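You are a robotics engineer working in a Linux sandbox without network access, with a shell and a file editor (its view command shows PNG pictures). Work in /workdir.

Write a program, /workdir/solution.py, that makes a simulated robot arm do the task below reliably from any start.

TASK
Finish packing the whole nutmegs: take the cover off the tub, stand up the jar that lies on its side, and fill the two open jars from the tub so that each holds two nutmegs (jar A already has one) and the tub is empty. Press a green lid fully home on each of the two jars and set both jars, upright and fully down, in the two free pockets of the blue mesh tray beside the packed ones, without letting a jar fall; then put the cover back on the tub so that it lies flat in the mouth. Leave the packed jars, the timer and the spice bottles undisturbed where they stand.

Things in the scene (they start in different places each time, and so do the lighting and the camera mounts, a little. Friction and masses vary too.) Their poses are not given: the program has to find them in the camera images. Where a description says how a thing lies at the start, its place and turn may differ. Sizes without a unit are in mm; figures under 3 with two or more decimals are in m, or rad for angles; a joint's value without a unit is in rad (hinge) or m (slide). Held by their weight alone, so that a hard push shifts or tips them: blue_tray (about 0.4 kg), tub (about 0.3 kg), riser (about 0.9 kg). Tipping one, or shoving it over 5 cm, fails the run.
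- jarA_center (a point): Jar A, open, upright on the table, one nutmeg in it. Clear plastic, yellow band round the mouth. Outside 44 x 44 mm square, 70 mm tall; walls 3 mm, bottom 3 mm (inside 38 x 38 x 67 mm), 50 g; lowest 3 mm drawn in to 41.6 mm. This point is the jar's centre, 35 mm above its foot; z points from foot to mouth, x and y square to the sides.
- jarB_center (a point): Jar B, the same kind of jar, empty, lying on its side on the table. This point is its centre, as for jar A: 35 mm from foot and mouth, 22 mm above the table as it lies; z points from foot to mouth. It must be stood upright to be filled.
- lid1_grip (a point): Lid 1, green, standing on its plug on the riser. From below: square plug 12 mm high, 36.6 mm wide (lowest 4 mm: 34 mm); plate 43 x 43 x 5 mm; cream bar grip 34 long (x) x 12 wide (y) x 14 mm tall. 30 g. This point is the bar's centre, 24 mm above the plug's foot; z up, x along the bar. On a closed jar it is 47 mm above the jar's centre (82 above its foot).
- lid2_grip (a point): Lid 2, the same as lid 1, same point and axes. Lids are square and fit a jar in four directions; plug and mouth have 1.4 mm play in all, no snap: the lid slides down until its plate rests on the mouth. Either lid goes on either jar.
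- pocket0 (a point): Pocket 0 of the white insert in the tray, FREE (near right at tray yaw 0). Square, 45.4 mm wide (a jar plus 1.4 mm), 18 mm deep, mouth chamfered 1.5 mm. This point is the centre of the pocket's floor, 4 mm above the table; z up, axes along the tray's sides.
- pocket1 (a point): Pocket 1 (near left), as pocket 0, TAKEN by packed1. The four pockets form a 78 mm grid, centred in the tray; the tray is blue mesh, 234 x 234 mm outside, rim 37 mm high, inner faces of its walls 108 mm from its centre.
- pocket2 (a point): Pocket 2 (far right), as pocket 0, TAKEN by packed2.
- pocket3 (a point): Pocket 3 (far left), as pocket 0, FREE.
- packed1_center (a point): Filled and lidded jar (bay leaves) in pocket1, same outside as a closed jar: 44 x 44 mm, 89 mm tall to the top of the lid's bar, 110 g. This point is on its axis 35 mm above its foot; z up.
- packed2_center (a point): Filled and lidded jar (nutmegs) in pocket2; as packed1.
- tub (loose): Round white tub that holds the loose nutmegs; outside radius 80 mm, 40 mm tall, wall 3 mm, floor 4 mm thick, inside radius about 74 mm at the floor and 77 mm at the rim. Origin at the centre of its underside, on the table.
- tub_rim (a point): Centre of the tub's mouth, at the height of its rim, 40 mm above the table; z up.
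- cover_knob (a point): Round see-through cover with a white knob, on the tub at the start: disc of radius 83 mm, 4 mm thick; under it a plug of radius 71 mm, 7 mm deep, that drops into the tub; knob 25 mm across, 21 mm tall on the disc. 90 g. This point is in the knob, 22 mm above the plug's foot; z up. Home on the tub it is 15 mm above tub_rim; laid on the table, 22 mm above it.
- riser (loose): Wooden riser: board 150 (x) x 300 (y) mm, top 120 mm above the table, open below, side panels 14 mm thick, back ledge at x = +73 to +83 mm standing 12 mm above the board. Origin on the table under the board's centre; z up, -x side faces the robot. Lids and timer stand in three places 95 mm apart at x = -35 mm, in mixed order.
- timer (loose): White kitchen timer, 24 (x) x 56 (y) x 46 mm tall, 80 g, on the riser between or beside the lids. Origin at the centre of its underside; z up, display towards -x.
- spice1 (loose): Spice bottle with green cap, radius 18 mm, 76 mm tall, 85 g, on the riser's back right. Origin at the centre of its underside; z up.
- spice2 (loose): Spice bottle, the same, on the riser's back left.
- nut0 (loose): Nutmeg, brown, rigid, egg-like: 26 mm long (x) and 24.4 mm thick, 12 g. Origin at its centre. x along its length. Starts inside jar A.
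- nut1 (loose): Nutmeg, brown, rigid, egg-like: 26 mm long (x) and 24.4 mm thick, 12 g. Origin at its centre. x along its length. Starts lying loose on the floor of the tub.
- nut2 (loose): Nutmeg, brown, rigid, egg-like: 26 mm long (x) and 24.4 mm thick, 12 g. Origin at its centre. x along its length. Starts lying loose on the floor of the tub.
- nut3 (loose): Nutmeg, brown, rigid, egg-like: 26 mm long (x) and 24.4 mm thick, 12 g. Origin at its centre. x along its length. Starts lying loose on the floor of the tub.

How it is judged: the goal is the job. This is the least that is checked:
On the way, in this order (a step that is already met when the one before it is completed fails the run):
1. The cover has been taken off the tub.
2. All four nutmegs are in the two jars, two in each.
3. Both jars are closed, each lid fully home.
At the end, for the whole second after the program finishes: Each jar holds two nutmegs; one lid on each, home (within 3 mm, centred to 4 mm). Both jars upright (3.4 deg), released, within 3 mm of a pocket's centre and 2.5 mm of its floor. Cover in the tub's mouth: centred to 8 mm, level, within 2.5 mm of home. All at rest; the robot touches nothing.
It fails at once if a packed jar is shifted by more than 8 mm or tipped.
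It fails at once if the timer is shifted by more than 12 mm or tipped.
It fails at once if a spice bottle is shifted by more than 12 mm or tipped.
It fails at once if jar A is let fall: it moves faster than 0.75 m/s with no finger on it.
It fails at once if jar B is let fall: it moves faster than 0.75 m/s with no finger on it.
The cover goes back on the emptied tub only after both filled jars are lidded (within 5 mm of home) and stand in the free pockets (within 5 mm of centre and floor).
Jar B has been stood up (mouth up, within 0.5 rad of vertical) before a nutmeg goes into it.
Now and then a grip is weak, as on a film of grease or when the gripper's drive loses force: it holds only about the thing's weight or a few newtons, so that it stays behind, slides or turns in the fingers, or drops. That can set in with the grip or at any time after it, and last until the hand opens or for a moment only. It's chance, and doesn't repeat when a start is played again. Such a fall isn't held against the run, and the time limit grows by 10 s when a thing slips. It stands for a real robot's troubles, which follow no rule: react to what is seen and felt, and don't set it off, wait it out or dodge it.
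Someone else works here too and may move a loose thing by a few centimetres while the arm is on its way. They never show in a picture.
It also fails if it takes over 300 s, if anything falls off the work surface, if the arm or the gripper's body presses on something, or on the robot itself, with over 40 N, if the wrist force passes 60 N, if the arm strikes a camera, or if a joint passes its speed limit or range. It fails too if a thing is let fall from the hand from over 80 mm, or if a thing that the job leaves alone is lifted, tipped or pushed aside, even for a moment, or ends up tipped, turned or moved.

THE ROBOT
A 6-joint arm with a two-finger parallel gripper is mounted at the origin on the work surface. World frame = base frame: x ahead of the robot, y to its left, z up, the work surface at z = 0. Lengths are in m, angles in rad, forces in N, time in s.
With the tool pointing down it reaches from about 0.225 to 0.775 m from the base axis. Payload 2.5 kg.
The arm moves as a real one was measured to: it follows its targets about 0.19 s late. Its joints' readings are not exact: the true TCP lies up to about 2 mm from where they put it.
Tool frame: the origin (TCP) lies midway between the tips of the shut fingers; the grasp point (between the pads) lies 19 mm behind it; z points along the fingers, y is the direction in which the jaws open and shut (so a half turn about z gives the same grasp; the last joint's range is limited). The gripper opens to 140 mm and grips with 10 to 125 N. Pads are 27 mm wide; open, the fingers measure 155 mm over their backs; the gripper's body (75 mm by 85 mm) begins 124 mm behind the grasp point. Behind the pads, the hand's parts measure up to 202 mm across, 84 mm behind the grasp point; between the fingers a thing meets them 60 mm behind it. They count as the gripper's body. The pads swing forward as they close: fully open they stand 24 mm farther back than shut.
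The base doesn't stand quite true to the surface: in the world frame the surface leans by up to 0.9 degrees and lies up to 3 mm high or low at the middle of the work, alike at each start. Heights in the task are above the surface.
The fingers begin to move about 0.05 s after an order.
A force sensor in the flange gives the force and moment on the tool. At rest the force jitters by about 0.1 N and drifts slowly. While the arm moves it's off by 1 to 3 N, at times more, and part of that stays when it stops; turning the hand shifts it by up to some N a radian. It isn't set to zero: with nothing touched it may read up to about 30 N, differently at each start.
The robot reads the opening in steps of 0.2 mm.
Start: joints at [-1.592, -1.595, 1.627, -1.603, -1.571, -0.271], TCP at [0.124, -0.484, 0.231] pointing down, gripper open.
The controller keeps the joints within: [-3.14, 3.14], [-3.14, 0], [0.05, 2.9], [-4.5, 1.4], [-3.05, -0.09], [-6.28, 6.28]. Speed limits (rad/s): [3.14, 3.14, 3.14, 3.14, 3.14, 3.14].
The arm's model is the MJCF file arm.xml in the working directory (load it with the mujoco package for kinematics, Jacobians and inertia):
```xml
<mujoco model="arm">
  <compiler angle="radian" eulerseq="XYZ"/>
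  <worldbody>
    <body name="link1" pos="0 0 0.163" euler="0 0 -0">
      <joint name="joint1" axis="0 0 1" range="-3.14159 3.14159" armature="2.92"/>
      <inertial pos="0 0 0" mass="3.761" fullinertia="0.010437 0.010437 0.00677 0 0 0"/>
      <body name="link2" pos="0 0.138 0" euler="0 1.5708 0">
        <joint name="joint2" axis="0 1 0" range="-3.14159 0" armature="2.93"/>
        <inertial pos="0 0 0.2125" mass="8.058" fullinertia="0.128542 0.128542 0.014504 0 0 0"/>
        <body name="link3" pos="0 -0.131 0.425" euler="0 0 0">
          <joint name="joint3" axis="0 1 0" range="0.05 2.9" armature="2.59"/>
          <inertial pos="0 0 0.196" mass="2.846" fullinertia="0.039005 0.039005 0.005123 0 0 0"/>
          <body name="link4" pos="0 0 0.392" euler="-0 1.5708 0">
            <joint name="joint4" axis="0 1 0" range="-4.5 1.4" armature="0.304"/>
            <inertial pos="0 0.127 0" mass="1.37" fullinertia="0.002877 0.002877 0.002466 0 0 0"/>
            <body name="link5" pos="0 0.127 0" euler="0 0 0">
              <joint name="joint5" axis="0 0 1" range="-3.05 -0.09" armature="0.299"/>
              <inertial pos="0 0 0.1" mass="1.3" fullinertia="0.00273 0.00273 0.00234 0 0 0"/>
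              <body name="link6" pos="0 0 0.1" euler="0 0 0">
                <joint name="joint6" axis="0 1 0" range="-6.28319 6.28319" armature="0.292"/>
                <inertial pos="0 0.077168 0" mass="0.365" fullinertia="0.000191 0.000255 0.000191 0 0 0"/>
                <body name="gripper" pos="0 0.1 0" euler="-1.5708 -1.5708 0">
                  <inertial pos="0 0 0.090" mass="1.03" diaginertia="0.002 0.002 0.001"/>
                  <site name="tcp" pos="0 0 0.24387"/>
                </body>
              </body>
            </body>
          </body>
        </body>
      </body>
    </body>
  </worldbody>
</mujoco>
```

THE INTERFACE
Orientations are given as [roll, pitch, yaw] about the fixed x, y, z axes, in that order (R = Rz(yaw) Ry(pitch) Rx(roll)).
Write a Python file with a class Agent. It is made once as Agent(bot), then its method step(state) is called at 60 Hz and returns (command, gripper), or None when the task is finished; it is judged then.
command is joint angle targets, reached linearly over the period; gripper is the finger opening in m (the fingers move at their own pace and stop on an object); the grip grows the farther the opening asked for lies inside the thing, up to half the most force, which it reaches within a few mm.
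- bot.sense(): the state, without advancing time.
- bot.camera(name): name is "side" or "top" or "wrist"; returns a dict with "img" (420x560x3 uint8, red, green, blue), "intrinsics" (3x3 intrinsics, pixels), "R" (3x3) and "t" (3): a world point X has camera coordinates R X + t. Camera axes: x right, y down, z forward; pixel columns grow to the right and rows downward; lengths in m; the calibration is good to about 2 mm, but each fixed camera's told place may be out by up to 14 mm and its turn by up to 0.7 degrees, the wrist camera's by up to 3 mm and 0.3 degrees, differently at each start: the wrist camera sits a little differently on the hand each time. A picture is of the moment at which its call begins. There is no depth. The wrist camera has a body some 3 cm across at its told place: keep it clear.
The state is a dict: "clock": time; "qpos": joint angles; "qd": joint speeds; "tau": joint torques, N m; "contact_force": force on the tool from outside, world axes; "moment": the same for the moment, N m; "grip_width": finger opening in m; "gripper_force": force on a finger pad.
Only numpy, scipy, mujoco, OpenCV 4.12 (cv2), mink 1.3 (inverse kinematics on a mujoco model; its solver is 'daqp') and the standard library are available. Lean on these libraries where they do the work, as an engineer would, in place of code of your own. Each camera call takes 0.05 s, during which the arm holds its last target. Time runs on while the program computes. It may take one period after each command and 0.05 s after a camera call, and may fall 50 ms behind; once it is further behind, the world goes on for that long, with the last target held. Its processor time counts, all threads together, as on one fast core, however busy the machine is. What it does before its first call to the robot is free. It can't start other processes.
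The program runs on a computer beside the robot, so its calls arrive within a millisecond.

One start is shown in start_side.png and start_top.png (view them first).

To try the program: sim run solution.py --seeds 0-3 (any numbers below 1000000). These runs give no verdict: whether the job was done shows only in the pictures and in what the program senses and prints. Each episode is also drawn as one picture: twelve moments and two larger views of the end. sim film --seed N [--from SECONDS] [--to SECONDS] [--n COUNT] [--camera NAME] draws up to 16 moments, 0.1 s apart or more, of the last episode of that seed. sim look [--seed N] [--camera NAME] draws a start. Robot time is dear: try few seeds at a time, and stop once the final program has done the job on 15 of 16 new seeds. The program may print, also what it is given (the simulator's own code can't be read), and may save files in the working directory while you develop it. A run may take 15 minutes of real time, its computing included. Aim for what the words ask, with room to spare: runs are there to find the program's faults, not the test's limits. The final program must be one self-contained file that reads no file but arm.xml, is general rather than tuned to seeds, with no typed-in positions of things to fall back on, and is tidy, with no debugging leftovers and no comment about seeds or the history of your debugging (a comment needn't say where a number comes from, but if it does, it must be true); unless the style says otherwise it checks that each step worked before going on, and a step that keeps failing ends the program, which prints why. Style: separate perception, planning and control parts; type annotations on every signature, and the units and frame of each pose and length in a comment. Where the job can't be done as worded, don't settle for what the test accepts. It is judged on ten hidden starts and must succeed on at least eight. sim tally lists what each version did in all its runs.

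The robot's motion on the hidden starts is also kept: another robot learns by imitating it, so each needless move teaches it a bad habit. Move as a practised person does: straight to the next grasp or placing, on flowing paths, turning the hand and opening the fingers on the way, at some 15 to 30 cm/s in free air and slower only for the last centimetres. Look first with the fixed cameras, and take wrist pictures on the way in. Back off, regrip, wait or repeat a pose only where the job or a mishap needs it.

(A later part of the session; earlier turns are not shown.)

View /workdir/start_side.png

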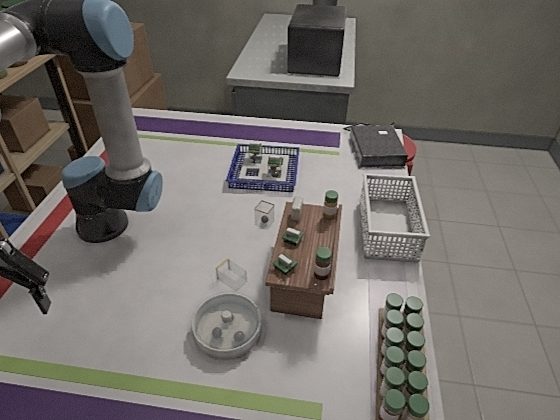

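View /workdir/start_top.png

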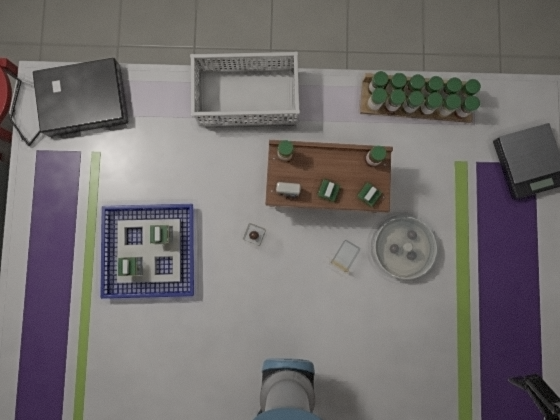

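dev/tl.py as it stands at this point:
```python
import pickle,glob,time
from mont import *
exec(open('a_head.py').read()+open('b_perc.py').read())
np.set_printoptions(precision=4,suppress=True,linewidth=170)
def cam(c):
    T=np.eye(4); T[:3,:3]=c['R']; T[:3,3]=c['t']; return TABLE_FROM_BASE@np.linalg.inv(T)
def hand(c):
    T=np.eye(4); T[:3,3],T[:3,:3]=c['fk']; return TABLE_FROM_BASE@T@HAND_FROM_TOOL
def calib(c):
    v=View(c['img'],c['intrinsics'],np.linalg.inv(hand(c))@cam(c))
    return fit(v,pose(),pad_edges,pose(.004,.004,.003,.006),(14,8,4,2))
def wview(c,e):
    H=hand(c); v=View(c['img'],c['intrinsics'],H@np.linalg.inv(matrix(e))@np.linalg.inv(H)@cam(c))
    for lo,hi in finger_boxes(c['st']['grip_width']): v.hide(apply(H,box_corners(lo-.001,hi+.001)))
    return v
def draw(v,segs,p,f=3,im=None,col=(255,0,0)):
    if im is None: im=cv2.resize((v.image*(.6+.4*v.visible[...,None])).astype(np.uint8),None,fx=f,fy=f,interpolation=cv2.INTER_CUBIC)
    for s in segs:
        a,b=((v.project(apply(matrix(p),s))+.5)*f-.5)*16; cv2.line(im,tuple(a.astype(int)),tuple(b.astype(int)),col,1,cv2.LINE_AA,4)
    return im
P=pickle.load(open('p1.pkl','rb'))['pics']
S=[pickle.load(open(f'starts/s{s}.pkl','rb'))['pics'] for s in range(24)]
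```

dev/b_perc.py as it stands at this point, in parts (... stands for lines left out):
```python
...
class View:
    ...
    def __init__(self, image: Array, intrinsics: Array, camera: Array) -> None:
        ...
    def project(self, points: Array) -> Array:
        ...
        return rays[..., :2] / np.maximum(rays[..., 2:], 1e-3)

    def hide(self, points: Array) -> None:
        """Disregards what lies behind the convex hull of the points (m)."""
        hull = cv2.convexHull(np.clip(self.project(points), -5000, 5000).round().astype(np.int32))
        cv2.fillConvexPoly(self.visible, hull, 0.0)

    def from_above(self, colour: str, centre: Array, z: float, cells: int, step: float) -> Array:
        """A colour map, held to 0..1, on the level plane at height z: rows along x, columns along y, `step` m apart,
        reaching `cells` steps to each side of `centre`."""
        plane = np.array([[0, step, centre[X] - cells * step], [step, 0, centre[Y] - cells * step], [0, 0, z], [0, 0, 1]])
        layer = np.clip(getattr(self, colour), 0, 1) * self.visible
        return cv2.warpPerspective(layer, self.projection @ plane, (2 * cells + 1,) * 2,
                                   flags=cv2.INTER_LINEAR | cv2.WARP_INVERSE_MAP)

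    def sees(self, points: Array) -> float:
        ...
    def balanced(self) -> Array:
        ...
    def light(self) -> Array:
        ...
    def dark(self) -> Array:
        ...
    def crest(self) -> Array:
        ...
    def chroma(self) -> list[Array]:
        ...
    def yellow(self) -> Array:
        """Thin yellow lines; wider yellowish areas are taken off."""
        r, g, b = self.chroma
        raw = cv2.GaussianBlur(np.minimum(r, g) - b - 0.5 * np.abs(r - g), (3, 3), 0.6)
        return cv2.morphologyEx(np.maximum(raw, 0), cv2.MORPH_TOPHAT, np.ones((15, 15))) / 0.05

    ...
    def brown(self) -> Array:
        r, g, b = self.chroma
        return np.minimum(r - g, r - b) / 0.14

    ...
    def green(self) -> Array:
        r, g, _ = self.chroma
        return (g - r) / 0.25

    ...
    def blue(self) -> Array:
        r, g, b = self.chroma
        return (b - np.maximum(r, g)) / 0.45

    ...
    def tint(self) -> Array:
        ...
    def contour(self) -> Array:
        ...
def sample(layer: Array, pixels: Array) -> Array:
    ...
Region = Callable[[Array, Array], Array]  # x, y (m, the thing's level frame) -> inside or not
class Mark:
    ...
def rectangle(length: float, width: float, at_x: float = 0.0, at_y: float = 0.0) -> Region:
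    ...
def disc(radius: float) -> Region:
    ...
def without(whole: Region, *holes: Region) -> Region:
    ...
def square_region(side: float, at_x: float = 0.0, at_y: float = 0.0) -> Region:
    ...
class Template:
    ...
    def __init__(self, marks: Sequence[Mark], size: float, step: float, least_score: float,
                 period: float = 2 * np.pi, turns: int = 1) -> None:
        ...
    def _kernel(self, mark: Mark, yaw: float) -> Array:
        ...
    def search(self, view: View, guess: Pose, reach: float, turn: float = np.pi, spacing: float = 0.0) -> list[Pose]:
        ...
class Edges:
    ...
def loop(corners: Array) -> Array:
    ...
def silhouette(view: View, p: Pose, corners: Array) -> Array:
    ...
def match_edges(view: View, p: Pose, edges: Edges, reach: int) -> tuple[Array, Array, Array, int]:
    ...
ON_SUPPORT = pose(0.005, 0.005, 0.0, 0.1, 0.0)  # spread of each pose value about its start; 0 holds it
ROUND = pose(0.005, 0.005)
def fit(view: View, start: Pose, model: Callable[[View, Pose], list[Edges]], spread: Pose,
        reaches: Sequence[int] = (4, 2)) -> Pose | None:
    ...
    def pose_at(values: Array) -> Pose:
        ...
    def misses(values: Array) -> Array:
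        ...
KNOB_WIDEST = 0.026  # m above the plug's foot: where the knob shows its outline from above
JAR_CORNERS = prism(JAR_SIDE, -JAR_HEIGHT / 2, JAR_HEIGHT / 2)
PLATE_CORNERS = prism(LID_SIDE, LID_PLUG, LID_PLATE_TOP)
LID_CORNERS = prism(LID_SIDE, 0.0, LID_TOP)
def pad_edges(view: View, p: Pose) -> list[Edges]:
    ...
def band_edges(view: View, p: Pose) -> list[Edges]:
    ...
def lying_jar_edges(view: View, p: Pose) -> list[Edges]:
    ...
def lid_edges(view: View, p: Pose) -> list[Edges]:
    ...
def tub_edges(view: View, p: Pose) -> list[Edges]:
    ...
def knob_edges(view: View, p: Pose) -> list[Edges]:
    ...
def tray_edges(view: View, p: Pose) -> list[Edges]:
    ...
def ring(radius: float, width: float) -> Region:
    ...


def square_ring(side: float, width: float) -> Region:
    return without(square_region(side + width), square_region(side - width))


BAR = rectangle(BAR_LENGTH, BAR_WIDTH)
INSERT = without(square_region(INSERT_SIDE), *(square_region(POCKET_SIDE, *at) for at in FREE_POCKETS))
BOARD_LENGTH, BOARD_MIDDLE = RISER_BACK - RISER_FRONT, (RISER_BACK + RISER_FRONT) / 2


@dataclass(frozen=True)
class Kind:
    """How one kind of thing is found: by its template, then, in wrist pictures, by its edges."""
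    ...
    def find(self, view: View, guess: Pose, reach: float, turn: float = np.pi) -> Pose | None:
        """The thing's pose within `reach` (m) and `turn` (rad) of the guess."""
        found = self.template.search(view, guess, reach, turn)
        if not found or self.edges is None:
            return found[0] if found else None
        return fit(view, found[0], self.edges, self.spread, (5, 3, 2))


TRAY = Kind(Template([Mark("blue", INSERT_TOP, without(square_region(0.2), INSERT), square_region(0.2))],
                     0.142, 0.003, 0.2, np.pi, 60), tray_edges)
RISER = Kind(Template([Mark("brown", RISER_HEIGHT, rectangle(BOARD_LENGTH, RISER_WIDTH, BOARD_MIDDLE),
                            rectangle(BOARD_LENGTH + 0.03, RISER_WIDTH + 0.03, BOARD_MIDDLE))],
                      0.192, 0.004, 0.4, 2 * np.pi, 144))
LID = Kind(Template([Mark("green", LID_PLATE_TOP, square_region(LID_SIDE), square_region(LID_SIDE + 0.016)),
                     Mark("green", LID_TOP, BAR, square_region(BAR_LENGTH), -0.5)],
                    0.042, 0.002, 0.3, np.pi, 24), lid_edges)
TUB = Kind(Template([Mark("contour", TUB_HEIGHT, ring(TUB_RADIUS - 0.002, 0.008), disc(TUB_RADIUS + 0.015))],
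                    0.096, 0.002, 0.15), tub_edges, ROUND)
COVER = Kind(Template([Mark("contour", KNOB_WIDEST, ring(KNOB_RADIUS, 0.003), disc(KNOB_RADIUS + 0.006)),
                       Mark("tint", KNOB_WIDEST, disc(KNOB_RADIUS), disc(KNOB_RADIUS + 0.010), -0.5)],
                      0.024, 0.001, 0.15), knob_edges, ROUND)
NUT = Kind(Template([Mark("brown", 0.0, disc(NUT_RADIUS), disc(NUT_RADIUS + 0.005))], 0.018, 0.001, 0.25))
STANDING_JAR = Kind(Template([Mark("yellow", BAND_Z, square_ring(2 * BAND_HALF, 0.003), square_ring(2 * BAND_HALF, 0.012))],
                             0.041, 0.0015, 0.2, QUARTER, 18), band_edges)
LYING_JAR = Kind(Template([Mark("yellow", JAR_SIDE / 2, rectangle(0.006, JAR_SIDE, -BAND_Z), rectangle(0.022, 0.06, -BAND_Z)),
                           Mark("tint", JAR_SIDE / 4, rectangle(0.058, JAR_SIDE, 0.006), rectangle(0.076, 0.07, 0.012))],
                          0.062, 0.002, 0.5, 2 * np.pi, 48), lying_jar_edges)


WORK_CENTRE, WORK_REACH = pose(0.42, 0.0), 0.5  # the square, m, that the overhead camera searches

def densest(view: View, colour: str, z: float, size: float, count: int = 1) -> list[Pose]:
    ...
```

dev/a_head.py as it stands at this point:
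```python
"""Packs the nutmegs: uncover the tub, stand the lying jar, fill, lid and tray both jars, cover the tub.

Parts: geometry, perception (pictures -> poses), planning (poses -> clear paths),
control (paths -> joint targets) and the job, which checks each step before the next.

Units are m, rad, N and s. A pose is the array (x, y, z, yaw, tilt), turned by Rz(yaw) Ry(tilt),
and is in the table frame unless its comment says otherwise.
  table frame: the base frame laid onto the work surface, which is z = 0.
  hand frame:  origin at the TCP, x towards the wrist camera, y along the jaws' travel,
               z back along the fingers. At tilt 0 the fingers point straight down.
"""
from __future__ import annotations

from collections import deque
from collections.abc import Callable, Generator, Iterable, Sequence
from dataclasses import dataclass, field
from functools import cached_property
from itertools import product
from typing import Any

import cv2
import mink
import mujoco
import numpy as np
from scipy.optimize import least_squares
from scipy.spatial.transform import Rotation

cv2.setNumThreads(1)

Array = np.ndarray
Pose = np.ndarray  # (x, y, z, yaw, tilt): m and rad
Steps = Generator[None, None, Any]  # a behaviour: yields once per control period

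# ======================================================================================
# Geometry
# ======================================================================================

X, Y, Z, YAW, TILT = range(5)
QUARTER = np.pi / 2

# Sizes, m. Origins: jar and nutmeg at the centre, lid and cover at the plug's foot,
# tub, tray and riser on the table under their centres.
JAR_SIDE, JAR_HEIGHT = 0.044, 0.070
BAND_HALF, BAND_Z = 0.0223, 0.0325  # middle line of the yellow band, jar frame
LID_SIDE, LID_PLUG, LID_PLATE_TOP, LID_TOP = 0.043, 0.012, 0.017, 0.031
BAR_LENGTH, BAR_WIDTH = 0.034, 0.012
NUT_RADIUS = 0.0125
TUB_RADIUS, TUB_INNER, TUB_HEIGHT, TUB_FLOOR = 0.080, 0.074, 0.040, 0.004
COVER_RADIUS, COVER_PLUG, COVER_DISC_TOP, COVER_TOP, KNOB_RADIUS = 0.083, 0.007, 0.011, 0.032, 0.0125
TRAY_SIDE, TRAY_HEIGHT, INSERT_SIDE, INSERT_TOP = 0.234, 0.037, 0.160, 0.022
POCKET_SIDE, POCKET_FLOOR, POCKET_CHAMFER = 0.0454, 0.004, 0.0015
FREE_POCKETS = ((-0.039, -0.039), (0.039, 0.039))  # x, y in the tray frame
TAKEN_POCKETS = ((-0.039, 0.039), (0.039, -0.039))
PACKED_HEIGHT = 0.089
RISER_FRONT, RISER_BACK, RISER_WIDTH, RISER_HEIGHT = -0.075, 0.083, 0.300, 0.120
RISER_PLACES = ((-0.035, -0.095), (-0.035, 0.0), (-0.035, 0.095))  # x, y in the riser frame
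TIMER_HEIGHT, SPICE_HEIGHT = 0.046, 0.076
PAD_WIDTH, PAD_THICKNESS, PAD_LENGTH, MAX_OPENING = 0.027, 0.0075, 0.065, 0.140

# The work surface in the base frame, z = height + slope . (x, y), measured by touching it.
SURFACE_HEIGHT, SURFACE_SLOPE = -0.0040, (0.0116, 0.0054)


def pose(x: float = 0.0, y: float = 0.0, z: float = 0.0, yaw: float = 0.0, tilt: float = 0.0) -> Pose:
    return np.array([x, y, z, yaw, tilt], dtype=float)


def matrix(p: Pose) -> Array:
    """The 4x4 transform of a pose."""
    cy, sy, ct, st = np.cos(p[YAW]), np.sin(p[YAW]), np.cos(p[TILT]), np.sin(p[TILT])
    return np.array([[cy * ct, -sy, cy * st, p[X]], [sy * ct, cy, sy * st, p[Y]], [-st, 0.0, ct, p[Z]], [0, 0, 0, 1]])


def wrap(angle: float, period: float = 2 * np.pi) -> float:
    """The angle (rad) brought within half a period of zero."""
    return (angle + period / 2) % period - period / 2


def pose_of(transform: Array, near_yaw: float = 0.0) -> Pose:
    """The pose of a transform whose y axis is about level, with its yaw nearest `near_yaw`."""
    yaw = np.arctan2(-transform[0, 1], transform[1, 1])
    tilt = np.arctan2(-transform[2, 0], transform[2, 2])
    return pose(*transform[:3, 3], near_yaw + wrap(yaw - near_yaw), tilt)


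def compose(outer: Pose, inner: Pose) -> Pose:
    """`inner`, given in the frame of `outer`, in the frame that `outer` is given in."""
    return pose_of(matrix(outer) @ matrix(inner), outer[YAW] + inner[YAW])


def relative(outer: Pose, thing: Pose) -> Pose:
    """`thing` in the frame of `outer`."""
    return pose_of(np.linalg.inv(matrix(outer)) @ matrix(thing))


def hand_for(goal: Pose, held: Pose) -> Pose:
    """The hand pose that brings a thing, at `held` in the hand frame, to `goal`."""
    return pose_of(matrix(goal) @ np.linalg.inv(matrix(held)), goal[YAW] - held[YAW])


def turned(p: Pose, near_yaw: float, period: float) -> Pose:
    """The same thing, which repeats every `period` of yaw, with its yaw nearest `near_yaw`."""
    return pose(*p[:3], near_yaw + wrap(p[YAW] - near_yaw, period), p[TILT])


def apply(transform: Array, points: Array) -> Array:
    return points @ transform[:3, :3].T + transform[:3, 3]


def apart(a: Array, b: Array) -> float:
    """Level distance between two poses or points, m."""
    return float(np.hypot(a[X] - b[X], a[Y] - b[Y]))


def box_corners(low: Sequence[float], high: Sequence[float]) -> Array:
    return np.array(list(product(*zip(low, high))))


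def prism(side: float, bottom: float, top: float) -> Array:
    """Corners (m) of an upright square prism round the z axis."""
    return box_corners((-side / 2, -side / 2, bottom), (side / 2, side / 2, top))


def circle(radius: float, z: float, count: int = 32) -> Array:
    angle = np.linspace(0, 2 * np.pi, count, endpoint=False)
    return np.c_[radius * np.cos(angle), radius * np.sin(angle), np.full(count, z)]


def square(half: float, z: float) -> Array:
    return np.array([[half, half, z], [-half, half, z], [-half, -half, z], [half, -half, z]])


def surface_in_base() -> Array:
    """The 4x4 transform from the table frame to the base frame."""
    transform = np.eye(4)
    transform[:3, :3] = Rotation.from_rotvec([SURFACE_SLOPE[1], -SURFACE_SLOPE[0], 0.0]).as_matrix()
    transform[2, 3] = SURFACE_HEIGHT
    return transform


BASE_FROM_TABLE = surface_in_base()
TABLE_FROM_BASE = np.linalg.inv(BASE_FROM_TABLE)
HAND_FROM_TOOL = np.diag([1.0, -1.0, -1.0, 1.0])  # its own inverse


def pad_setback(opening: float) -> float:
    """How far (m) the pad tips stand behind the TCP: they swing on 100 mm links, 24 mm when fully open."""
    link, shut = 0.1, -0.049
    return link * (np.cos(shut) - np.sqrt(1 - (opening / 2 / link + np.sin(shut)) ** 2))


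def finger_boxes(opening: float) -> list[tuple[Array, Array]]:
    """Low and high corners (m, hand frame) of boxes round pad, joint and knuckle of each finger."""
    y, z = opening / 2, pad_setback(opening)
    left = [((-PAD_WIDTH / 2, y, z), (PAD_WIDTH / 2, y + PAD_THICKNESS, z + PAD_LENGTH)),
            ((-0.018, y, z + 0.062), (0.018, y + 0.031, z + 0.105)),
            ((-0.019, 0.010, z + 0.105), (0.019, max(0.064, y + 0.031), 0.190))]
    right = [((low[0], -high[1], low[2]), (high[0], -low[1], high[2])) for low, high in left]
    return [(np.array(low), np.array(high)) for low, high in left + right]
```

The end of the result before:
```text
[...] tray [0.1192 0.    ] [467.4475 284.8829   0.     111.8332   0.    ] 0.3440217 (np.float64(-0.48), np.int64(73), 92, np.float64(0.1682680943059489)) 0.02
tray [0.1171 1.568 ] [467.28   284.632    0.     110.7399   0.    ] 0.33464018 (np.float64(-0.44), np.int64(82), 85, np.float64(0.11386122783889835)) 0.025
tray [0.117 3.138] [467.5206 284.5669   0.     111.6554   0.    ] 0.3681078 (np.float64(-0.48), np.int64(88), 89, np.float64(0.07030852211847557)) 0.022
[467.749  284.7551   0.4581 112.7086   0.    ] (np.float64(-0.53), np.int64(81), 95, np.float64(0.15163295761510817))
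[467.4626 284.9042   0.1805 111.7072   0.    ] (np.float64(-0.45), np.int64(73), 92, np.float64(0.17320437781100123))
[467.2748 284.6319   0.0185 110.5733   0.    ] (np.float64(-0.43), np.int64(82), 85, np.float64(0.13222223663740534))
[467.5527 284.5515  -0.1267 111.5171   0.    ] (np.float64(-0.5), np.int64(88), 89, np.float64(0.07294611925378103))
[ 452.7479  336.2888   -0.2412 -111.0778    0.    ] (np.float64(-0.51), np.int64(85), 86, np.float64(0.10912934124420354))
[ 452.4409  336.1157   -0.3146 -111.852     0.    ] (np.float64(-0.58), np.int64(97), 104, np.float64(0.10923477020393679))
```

```bash
cd /workdir/dev; sed -i 's/BAND_HALF, BAND_Z = 0.0223, 0.0325/BAND_HALF, BAND_Z = 0.0223, 0.031/' a_head.py
cat >> b_perc.py <<'E'


# ---- What is known of the scene ----

class Mishap(Exception):
    """A step did not work; the message says why."""


@dataclass(eq=False)
class Thing:
    name: str
    pose: Pose  # table frame; stale while the thing is in the hand


@dataclass(eq=False)
class Jar(Thing):
    nuts: int = 0
    closed: bool = False
    pocket: int | None = None  # index into FREE_POCKETS

    @property
    def lying(self) -> bool:
        return abs(self.pose[TILT]) > np.pi / 4


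@dataclass
class Scene:
    tray: Thing
    riser: Thing
    timer: Thing
    tub: Thing
    cover: Thing
    jars: list[Jar]
    lids: list[Thing]  # those on no jar
    nuts: list[Thing] = field(default_factory=list)  # those seen in no jar

    def things(self) -> list[Thing]:
        return [self.tray, self.riser, self.timer, self.tub, self.cover, *self.jars, *self.lids, *self.nuts]

    @property
    def covered(self) -> bool:
        return apart(self.cover.pose, self.tub.pose) < TUB_RADIUS + COVER_RADIUS - 0.005

    def in_tray(self, at: Sequence[float]) -> Pose:
        """The pose of a jar standing in the pocket at x, y (m) of the tray frame."""
        return compose(self.tray.pose, pose(*at, POCKET_FLOOR + JAR_HEIGHT / 2))

    def hide_furniture(self, view: View) -> None:
        """Keeps the tray and the riser, whose colours would mislead, out of a search."""
        view.hide(apply(matrix(self.tray.pose), prism(TRAY_SIDE + 0.01, 0.0, TRAY_HEIGHT)))
        view.hide(apply(matrix(self.riser.pose), box_corners((RISER_FRONT - 0.008, -RISER_WIDTH / 2 - 0.008, 0.0),
                                                             (0.3, RISER_WIDTH / 2 + 0.008, RISER_HEIGHT))))


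STANDING = pose(z=JAR_HEIGHT / 2)
LYING = pose(z=JAR_SIDE / 2, tilt=-QUARTER)  # the yaw points from mouth to foot
COVER_HOME = pose(z=TUB_HEIGHT - COVER_PLUG)  # tub frame
LID_HOME = pose(z=JAR_HEIGHT / 2 - LID_PLUG)  # jar frame


def at(place: Array, lie: Pose) -> Pose:
    """The pose `lie` moved to the x, y (m) of `place`."""
    return pose(place[X], place[Y], *lie[Z:])


def first_match(name: str, kind: Kind, view: View, guesses: Iterable[Pose], reach: float, turn: float = np.pi) -> Pose:
    for guess in guesses:
        for found in kind.template.search(view, guess, reach, turn):
            return found
    raise Mishap(f"the {name} cannot be seen")


def survey(top: View) -> Scene:
    """Finds everything in the overhead picture. That camera's error, some 2 cm, shifts all of it alike."""
    tray = first_match("tray", TRAY, top, densest(top, "blue", TRAY_HEIGHT, TRAY_SIDE), 0.03)
    riser = first_match("riser", RISER, top, densest(top, "brown", RISER_HEIGHT, 0.24, 2), 0.06, np.pi / 4)
    places = [compose(riser, pose(*place, RISER_HEIGHT)) for place in RISER_PLACES]
    on_places = [LID.template.search(top, place, 0.025) for place in places]
    lids = [Thing("lid", found[0]) for found in on_places if found]
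    if len(lids) != 2:
        raise Mishap(f"{len(lids)} lids are seen on the riser, not two")
    timer = next(place for place, found in zip(places, on_places) if not found)
    scene = Scene(Thing("tray", tray), Thing("riser", riser), Thing("timer", timer),
                  Thing("tub", pose()), Thing("cover", pose()), [], lids)

    scene.hide_furniture(top)
    scene.tub.pose = first_match("tub", TUB, top, [WORK_CENTRE], 0.4)
    scene.cover.pose = compose(scene.tub.pose, COVER_HOME)
    top.hide(apply(matrix(scene.tub.pose), circle(COVER_RADIUS + 0.005, TUB_HEIGHT)))

    nut = first_match("nutmeg in jar A", NUT, top, [WORK_CENTRE + pose(z=NUT_RADIUS)], 0.35)
    outline = JAR_FROM_ABOVE.search(top, at(nut, STANDING), 0.01)
    scene.jars.append(Jar("jar A", outline[0] if outline else at(nut, STANDING), nuts=1))
    top.hide(apply(matrix(scene.jars[0].pose), JAR_CORNERS))
    bands = densest(top, "yellow", JAR_SIDE, 0.04, 6)
    scene.jars.append(Jar("jar B", first_match("lying jar", LYING_JAR, top, [at(b, LYING) for b in bands], 0.045)))
    return scene


E
python - <<'E'
s=open('b_perc.py').read()
s=s.replace('LYING_JAR = Kind','''JAR_FROM_ABOVE = Template([Mark("contour", BAND_Z, square_ring(JAR_SIDE, 0.007), square_ring(JAR_SIDE + 0.006, 0.016))],
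                          0.048, 0.002, 0.05, QUARTER, 12)
LYING_JAR = Kind''')
s=s.replace('''def in_tray(self, at: Sequence[float])''','def in_tray(self, pocket: Sequence[float])').replace('pose(*at, POCKET_FLOOR','pose(*pocket, POCKET_FLOOR').replace('POCKET_SIDE, *at) for at in','POCKET_SIDE, *pocket) for pocket in')
open('b_perc.py','w').write(s)
E
cat > t4.py <<'E'
from tl import *
ims=[]
orig=Template.search
def spy(s,*a,**k):
    r=orig(s,*a,**k); L.append(round(float(s.last),2) if r else None); return r
Template.search=spy
for i,s in enumerate(S):
    L=[]
    c=s[0]; v=View(c['img'],c['intrinsics'],cam(c)); t=time.time()
    try: sc=survey(v)
    except Mishap as e: print(i,e,L); continue
    print(i,round(time.time()-t,2),L, sc.jars[1].pose[[0,1,3]])
    v.visible[:]=1
    im=draw(v,loop(square(.117,.037)),sc.tray.pose,2)
    for k in FREE_POCKETS: draw(v,loop(square(.022,-.02)),sc.in_tray(k),2,im)
    draw(v,loop(np.array([[-.075,-.15,.12],[.083,-.15,.12],[.083,.15,.12],[-.075,.15,.12]])),sc.riser.pose,2,im)
    draw(v,loop(circle(.08,.04)),sc.tub.pose,2,im)
    for l in sc.lids: draw(v,np.array([[[-.03,0,.03],[.03,0,.03]]]),l.pose,2,im)
    for j in sc.jars: draw(v,np.concatenate([loop(square(.022,.035)),[[[0,0,-.035],[0,0,.035]]]]),j.pose,2,im)
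    ims.append(im[240:640,180:930])
mont(ims,'m.png',4,.66)
pickle.dump(0,open('/dev/null','wb'))
E
python t4.py
```

View /workdir/dev/m.png

```text
0 0.35 [0.39, 0.57, 0.87, None, 0.88, 0.31, 0.67, 0.42, None, None, 0.69] [ 0.862  -0.43    2.2253]
1 the lying jar cannot be seen [0.4, 0.58, None, 0.79, 0.8, 0.36, 0.64, 0.4, None, None, None, None, None, None]
2 the lying jar cannot be seen [0.4, 0.52, 0.81, 0.85, None, 0.28, 0.68, 0.41, None, None, None, None, None, None]
3 the lying jar cannot be seen [0.42, 0.53, 0.86, None, 0.87, 0.31, 0.66, 0.4, None, None, None, None, None, None]
4 0.38 [0.45, 0.62, 0.74, 0.74, None, 0.3, 0.64, 0.29, None, None, None, 0.77] [ 0.841  -0.374   2.2253]
5 0.41 [0.39, 0.59, 0.84, None, 0.86, 0.3, 0.68, 0.41, None, None, None, 0.7] [ 0.846  -0.426   1.9635]
6 the lying jar cannot be seen [0.35, 0.6, None, 0.49, 0.58, 0.4, 0.48, 0.43, None, None, None, None, None, None]
7 0.21 [0.44, 0.63, 0.86, None, 0.88, 0.32, 0.68, 0.33, 0.52] [0.056  0.536  1.7017]
8 0.46 [0.42, 0.59, 0.86, None, 0.88, 0.31, 0.66, 0.33, None, None, None, None, 0.75] [ 0.859  -0.393   0.1309]
9 the lying jar cannot be seen [0.4, 0.59, 0.77, 0.81, None, 0.32, 0.69, 0.45, None, None, None, None, None, None]
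10 0.51 [0.3, 0.61, 0.72, None, 0.77, 0.32, 0.46, 0.41, None, None, None, None, None, 0.69] [ 0.848  -0.381  -1.8326]
11 the lying jar cannot be seen [0.43, 0.56, None, 0.85, 0.84, 0.36, 0.67, 0.3, None, None, None, None, None, None]
12 the tray cannot be seen [None]
13 the lying jar cannot be seen [0.25, 0.56, 0.65, 0.68, None, 0.3, 0.49, 0.39, None, None, None, None, None, None]
14 0.39 [0.45, 0.61, 0.82, None, 0.77, 0.32, 0.67, 0.34, None, None, None, 0.67] [ 0.437  -0.39    1.5708]
15 1 lids are seen on the riser, not two [0.3, 0.52, None, 0.43, None]
16 the lying jar cannot be seen [0.41, 0.6, 0.82, None, 0.82, 0.43, 0.66, 0.36, None, None, None, None, None, None]
17 0.54 [0.3, 0.62, None, 0.66, 0.63, 0.3, 0.49, 0.38, None, None, None, None, None, 0.72] [ 0.837  -0.416   2.2253]
18 0.38 [0.43, 0.61, 0.7, 0.78, None, 0.31, 0.61, 0.34, None, None, None, 0.83] [ 0.856  -0.365   1.8326]
19 0.5 [0.32, 0.65, None, 0.77, 0.71, 0.4, 0.49, 0.41, None, None, None, None, None, 0.74] [ 0.863  -0.413  -1.8326]
20 0.45 [0.45, 0.57, None, 0.87, 0.9, 0.35, 0.7, 0.34, None, None, None, None, 0.52] [0.05   0.534  1.7017]
21 the lying jar cannot be seen [0.29, 0.55, 0.75, 0.63, None, 0.32, 0.42, 0.34, None, None, None, None, None, None]
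22 0.34 [0.41, 0.55, 0.87, None, 0.82, 0.32, 0.7, 0.37, None, None, 0.69] [ 0.851  -0.438   2.2253]
23 the lying jar cannot be seen [0.42, 0.61, None, 0.77, 0.78, 0.34, 0.68, 0.41, None, None, None, None, None, None]
```

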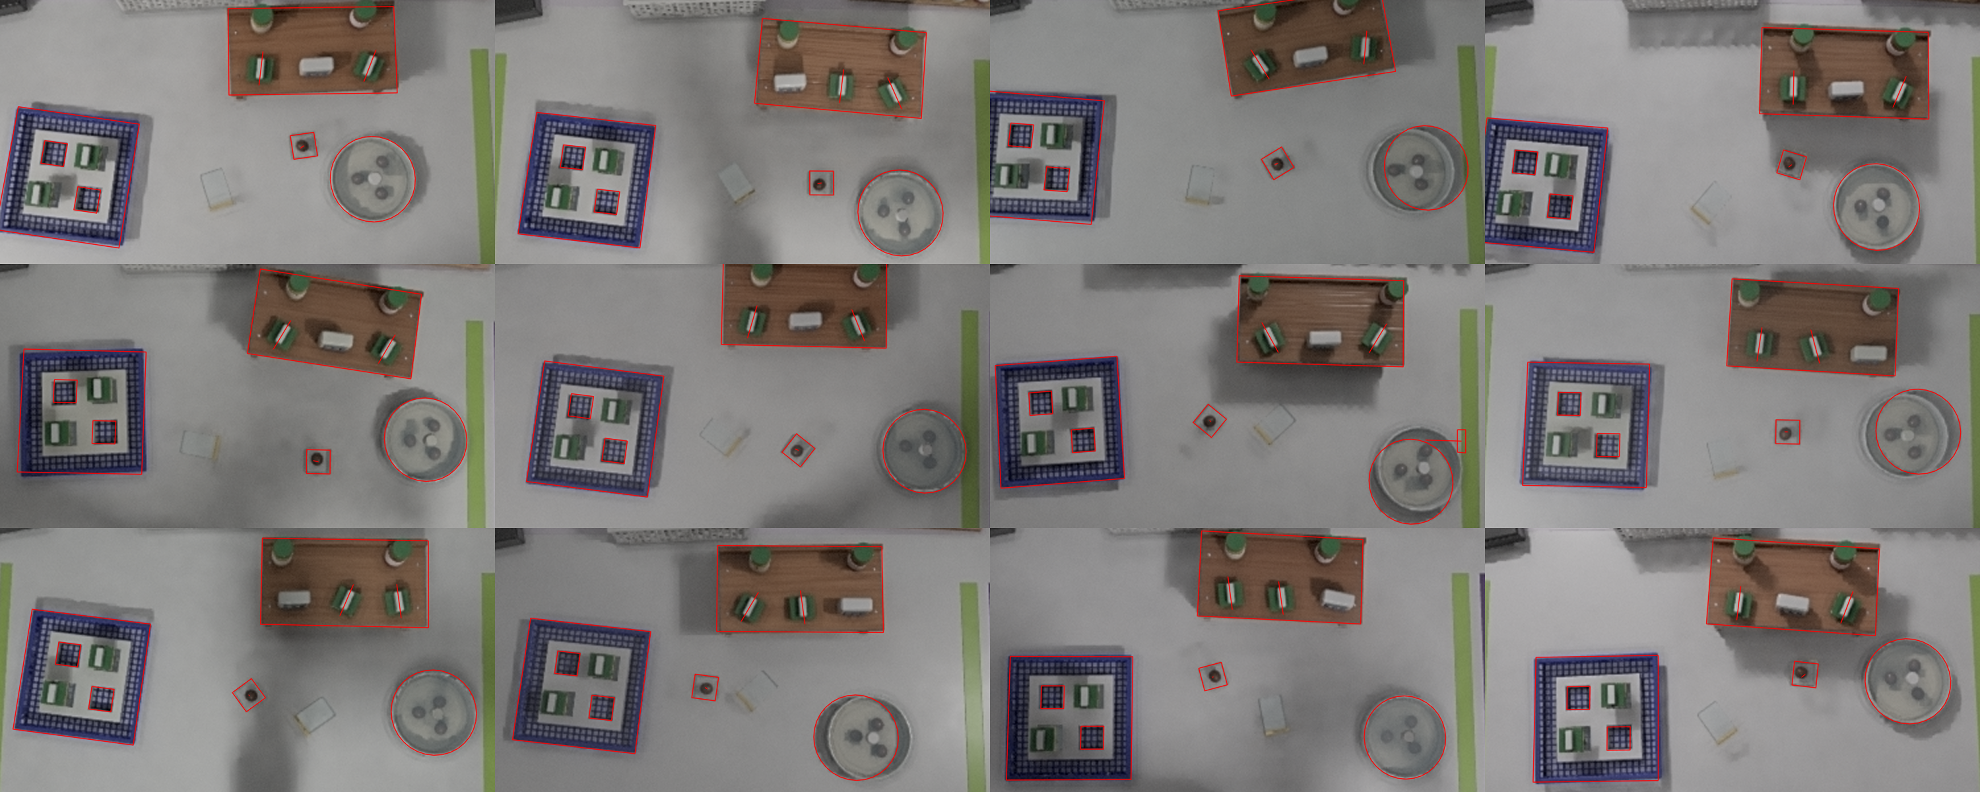

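```bash
cd /workdir/dev; python - <<'E'
s=open('b_perc.py').read()
def R(a,b):
    global s
    assert a in s,a
    s=s.replace(a,b)
R('np.minimum(r, g) - b - 0.5 * np.abs(r - g)','g - b - np.maximum(0.5 * (r - g), 4 * (g - r))')
R('''[Mark("contour", TUB_HEIGHT, ring(TUB_RADIUS - 0.002, 0.008), disc(TUB_RADIUS + 0.015))],
                    0.096, 0.002, 0.15)''','''[Mark("crest", TUB_HEIGHT, ring(TUB_RADIUS - 0.001, 0.004), ring(TUB_RADIUS - 0.003, 0.014))],
                    0.086, 0.002, 0.15)''')
R('(g - r) / 0.25','(g - r) / 0.15')
R('(b - np.maximum(r, g)) / 0.45','(b - np.maximum(r, g)) / 0.3')
R('0.142, 0.003, 0.2,','0.142, 0.003, 0.12,')
R('0.192, 0.004, 0.4,','0.192, 0.004, 0.3,')
R('np.minimum(r - g, r - b) / 0.14','np.minimum(r - g, r - b) / 0.11')
R('''    scene.hide_furniture(top)
''','''    scene.hide_furniture(top)
    top.confine(circle(FARTHEST, 0.0))
''')
R('''    def from_above(''','''    def confine(self, points: Array) -> None:
        """Disregards all but what lies within the convex hull of the points (m)."""
        self.visible *= self._hull(points)

    def from_above(''')
R('''        hull = cv2.convexHull(np.clip(self.project(points), -5000, 5000).round().astype(np.int32))
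        cv2.fillConvexPoly(self.visible, hull, 0.0)
''','''        cv2.fillConvexPoly(self.visible, self._hull(points), 0.0)

    def _hull(self, points: Array) -> Array:
        return cv2.convexHull(np.clip(self.project(points), -5000, 5000).round().astype(np.int32))
''')
R('self.visible *= self._hull(points)','self.visible *= cv2.fillConvexPoly(np.zeros_like(self.visible), self._hull(points), 1.0)')
open('b_perc.py','w').write(s)
s=open('a_head.py').read()
R('# The work surface in','NEAREST, FARTHEST = 0.25, 0.76  # reach from the base axis with the hand pointing down\n\n# The work surface in')
open('a_head.py','w').write(s)
E
python t4.py
```

View /workdir/dev/m.png

```text
0 0.22 [0.58, 0.55, 0.97, None, 0.97, 0.25, 0.72, 0.42, 0.96] [0.437  0.062  0.2618]
1 0.21 [0.6, 0.55, None, 0.95, 0.94, 0.26, 0.69, 0.4, 0.91] [ 0.464  -0.047   0.6545]
2 0.21 [0.16, 0.48, 0.94, 0.97, None, 0.33, 0.72, 0.41, 0.89] [ 0.488  -0.116   0.2618]
3 0.21 [0.62, 0.49, 0.99, None, 0.99, 0.33, 0.7, 0.4, 0.88] [0.481  0.041  0.3927]
4 0.22 [0.65, 0.6, 0.92, 0.93, None, 0.18, 0.71, 0.29, 1.35] [0.436  0.036  0.5236]
5 0.22 [0.58, 0.57, 0.96, None, 0.97, 0.26, 0.73, 0.41, 0.93] [ 0.43    0.08   -0.1309]
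6 0.21 [0.53, 0.57, None, 0.79, 0.87, 0.27, 0.6, 0.43, 1.17] [ 0.466  -0.032  -0.2618]
7 0.22 [0.65, 0.61, 1.0, None, 1.0, 0.29, 0.73, 0.33, 1.0] [ 0.401   0.059  -0.6545]
8 0.22 [0.61, 0.57, 0.97, None, 0.97, 0.32, 0.73, 0.33, 0.97] [0.438  0.08   1.4399]
9 0.21 [0.59, 0.56, 0.91, 0.94, None, 0.25, 0.71, 0.45, 0.84] [ 0.442  -0.087  -0.2618]
10 0.2 [0.45, 0.58, 0.89, None, 0.94, 0.31, 0.58, 0.41, 0.94] [0.431  0.043  0.9163]
11 0.2 [0.63, 0.53, None, 0.98, 0.96, 0.31, 0.72, 0.3, 1.09] [ 0.445  0.057 -1.309]
12 0.2 [0.21, 0.58, 0.92, 0.93, None, 0.21, 0.73, 0.42, 0.84] [ 0.452  -0.139  -0.2618]
13 0.2 [0.38, 0.52, 0.89, 0.91, None, 0.31, 0.61, 0.39, 0.9] [0.456  0.069  0.3927]
14 0.22 [0.64, 0.58, 0.99, None, 0.95, 0.34, 0.72, 0.34, 0.93] [ 0.462  -0.065  -0.7854]
15 0.22 [0.45, 0.49, 0.47, 0.72, None, 0.25, 0.54, 0.43, 0.9] [ 0.416 -0.133  0.   ]
16 0.2 [0.61, 0.57, 0.93, None, 0.93, 0.4, 0.72, 0.36, 0.88] [ 0.41   -0.157  -0.2618]
17 0.22 [0.45, 0.59, None, 0.89, 0.89, 0.26, 0.61, 0.38, 0.95] [0.394  0.056  0.2618]
18 0.21 [0.63, 0.58, 0.91, 0.95, None, 0.23, 0.68, 0.34, 1.01] [ 0.413  -0.103  -0.9163]
19 0.22 [0.48, 0.62, None, 0.92, 0.91, 0.16, 0.61, 0.41, 0.9] [ 0.497  -0.018  -0.7854]
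20 0.22 [0.66, 0.53, None, 0.96, 0.99, 0.2, 0.75, 0.34, 1.1] [ 0.415  -0.086   0.1309]
21 0.22 [0.44, 0.51, 0.93, 0.89, None, 0.29, 0.53, 0.34, 0.88] [ 0.456  -0.006  -1.0472]
22 0.22 [0.61, 0.52, 0.98, None, 0.96, 0.24, 0.74, 0.37, 0.94] [0.412  0.053  0.6545]
23 0.22 [0.62, 0.58, None, 0.96, 0.97, 0.21, 0.73, 0.41, 0.98] [ 0.402  -0.129   0.5236]
```

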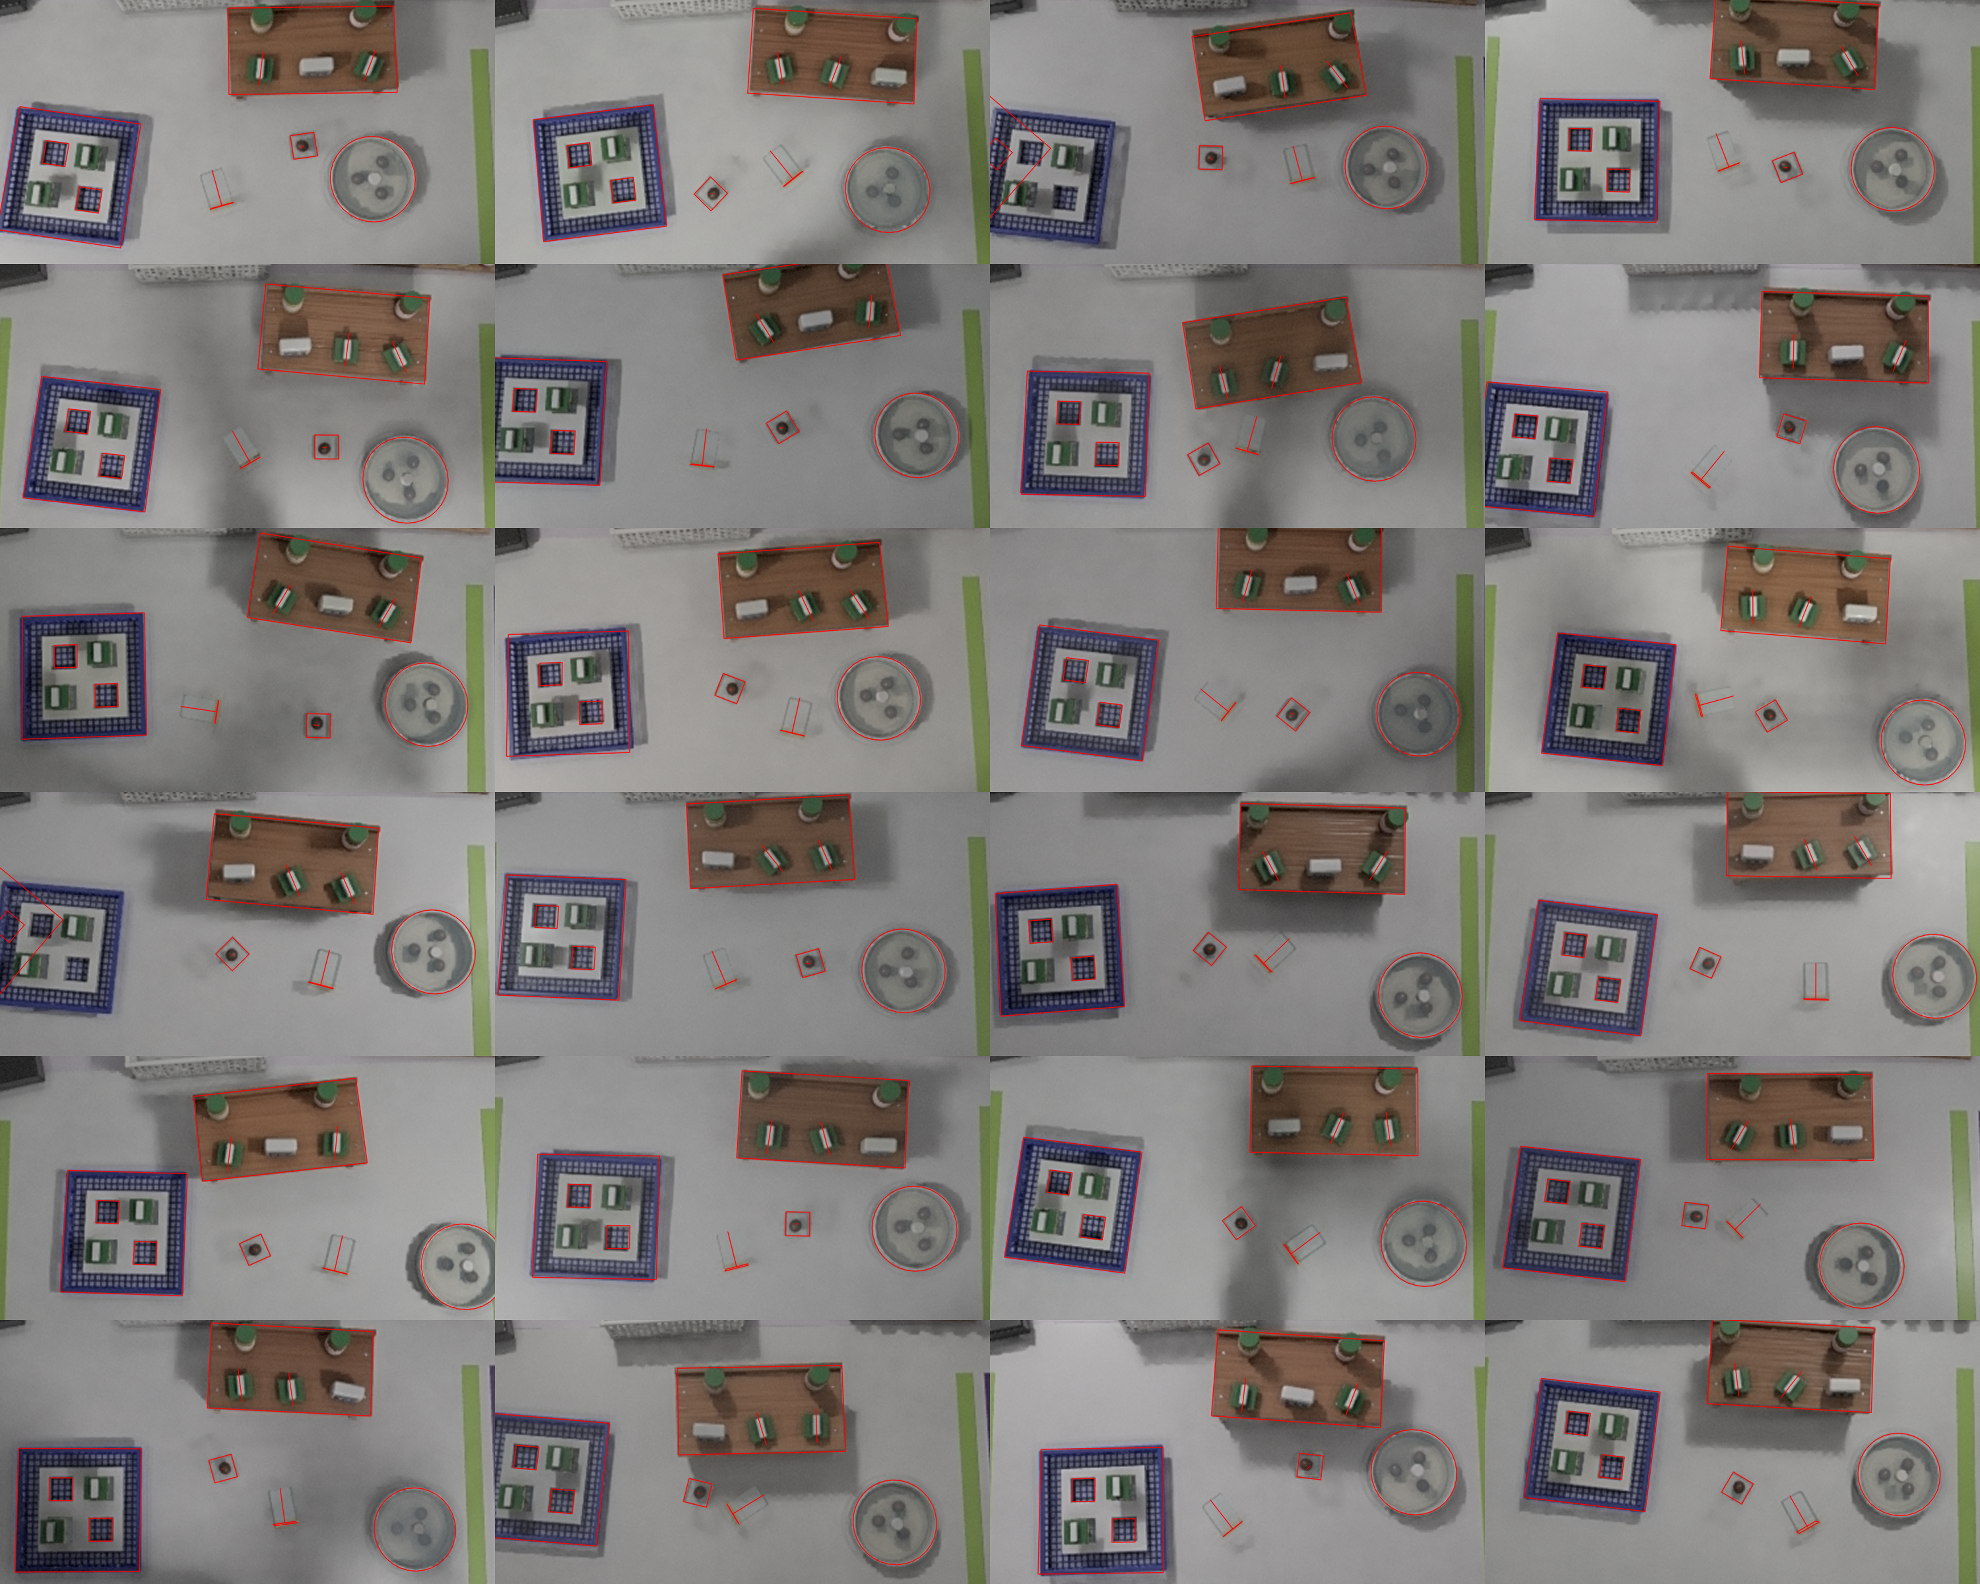

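```bash
cd /workdir/dev; sed -i 's|(b - np.maximum(r, g)) / 0.3|(b - g - 2.5 * np.abs(r - g)) / 0.25|' b_perc.py; cat > t5.py <<'E'
from tl import *
Q=pickle.load(open('p4.pkl','rb'))['pics']
V=[]
for s in S:
    c=s[0]; v=View(c['img'],c['intrinsics'],cam(c)); sc=survey(v); v.visible[:]=1; sc.hide_furniture(v); v.confine(circle(FARTHEST,0)); V.append((v,sc.tub.pose,WORK_CENTRE,.4))
print([ (survey(View(S[i][0]['img'],S[i][0]['intrinsics'],cam(S[i][0]))).tray.pose,TRAY.template.last) for i in (2,12,13)])
for c in Q[3:6]: V.append((wview(c,calib(Q[2])),pose(.423,-.267),pose(.423,-.267),.06))
for c in P[3:6]: v=wview(c,calib(P[2])); V.append((v,TUB.find(v,pose(.44,-.23),.05),pose(.44,-.23),.06))
cr=lambda w=1,r=.079,a=.004,b=.014:Mark("crest",.04,ring(r,a),ring(r-.002,b),w)
for name,m in dict(a=[cr()],b=[cr(1,.080,.004,.012)],c=[cr(1,.079,.004,.03)],d=[cr(),Mark('contour',.04,ring(.078,.012),ring(.084,.04),.5)],e=[cr(),Mark('dark',.04,ring(.073,.006),ring(.078,.016),1)],f=[cr(),Mark('tint',.04,ring(.076,.014),ring(.086,.034),.3)]).items():
    T=Template(m,.106,.002,0.0); out=[]
    for v,p,g,r in V:
        span=int(r/T.step); sc=sum(cv2.matchTemplate(v.from_above(k.colour,g,k.z,span+T.cells,T.step),K,cv2.TM_CCORR) for k,K in zip(m,T.kernels[0]))
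        c=(int(round((p[1]-g[1])/T.step+span)),int(round((p[0]-g[0])/T.step+span)))
        b=sc[c[1]-2:c[1]+3,c[0]-2:c[0]+3].max(); cv2.circle(sc,c,5,0,-1); out.append((b,sc.max()))
    o=np.array(out); print(name,o[:,0].min(),o[:,1].max(),np.sort(o[:,0]/o[:,1])[:8].round(2),o[-6:,0].round(2))
E
python t5.py
```

```text
[(array([ 0.432 ,  0.474 ,  0.    , -0.8901,  0.    ]), np.float32(0.12017849)), (array([ 0.486 ,  0.48  ,  0.    , -0.9948,  0.    ]), np.float32(0.12282105)), (array([ 0.519 ,  0.372 ,  0.    , -0.0524,  0.    ]), np.float32(0.35707065))]
a 0.16221878 0.106810875 [1.93 2.03 2.12 2.21 2.39 2.73 2.86 2.88] [0.36 0.25 0.27 0.29 0.29 0.27]
b 0.080524296 0.15721849 [0.67 0.75 0.84 0.85 0.95 0.95 0.98 1.41] [0.24 0.22 0.25 0.13 0.13 0.15]
c 0.18841521 0.15237662 [1.64 1.64 1.74 1.78 1.98 2.   2.4  2.58] [0.39 0.27 0.29 0.33 0.33 0.3 ]
d 0.30380014 0.22775789 [1.57 2.02 2.03 2.25 2.25 2.29 2.35 2.36] [0.5  0.36 0.39 0.44 0.44 0.4 ]
e 0.1812365 0.21505858 [1.24 1.29 1.3  1.65 1.74 1.86 1.86 1.97] [0.46 0.36 0.36 0.38 0.38 0.35]
f 0.1958578 0.18958947 [1.94 2.03 2.25 2.26 2.27 2.36 2.37 2.58] [0.53 0.41 0.41 0.35 0.35 0.34]
```

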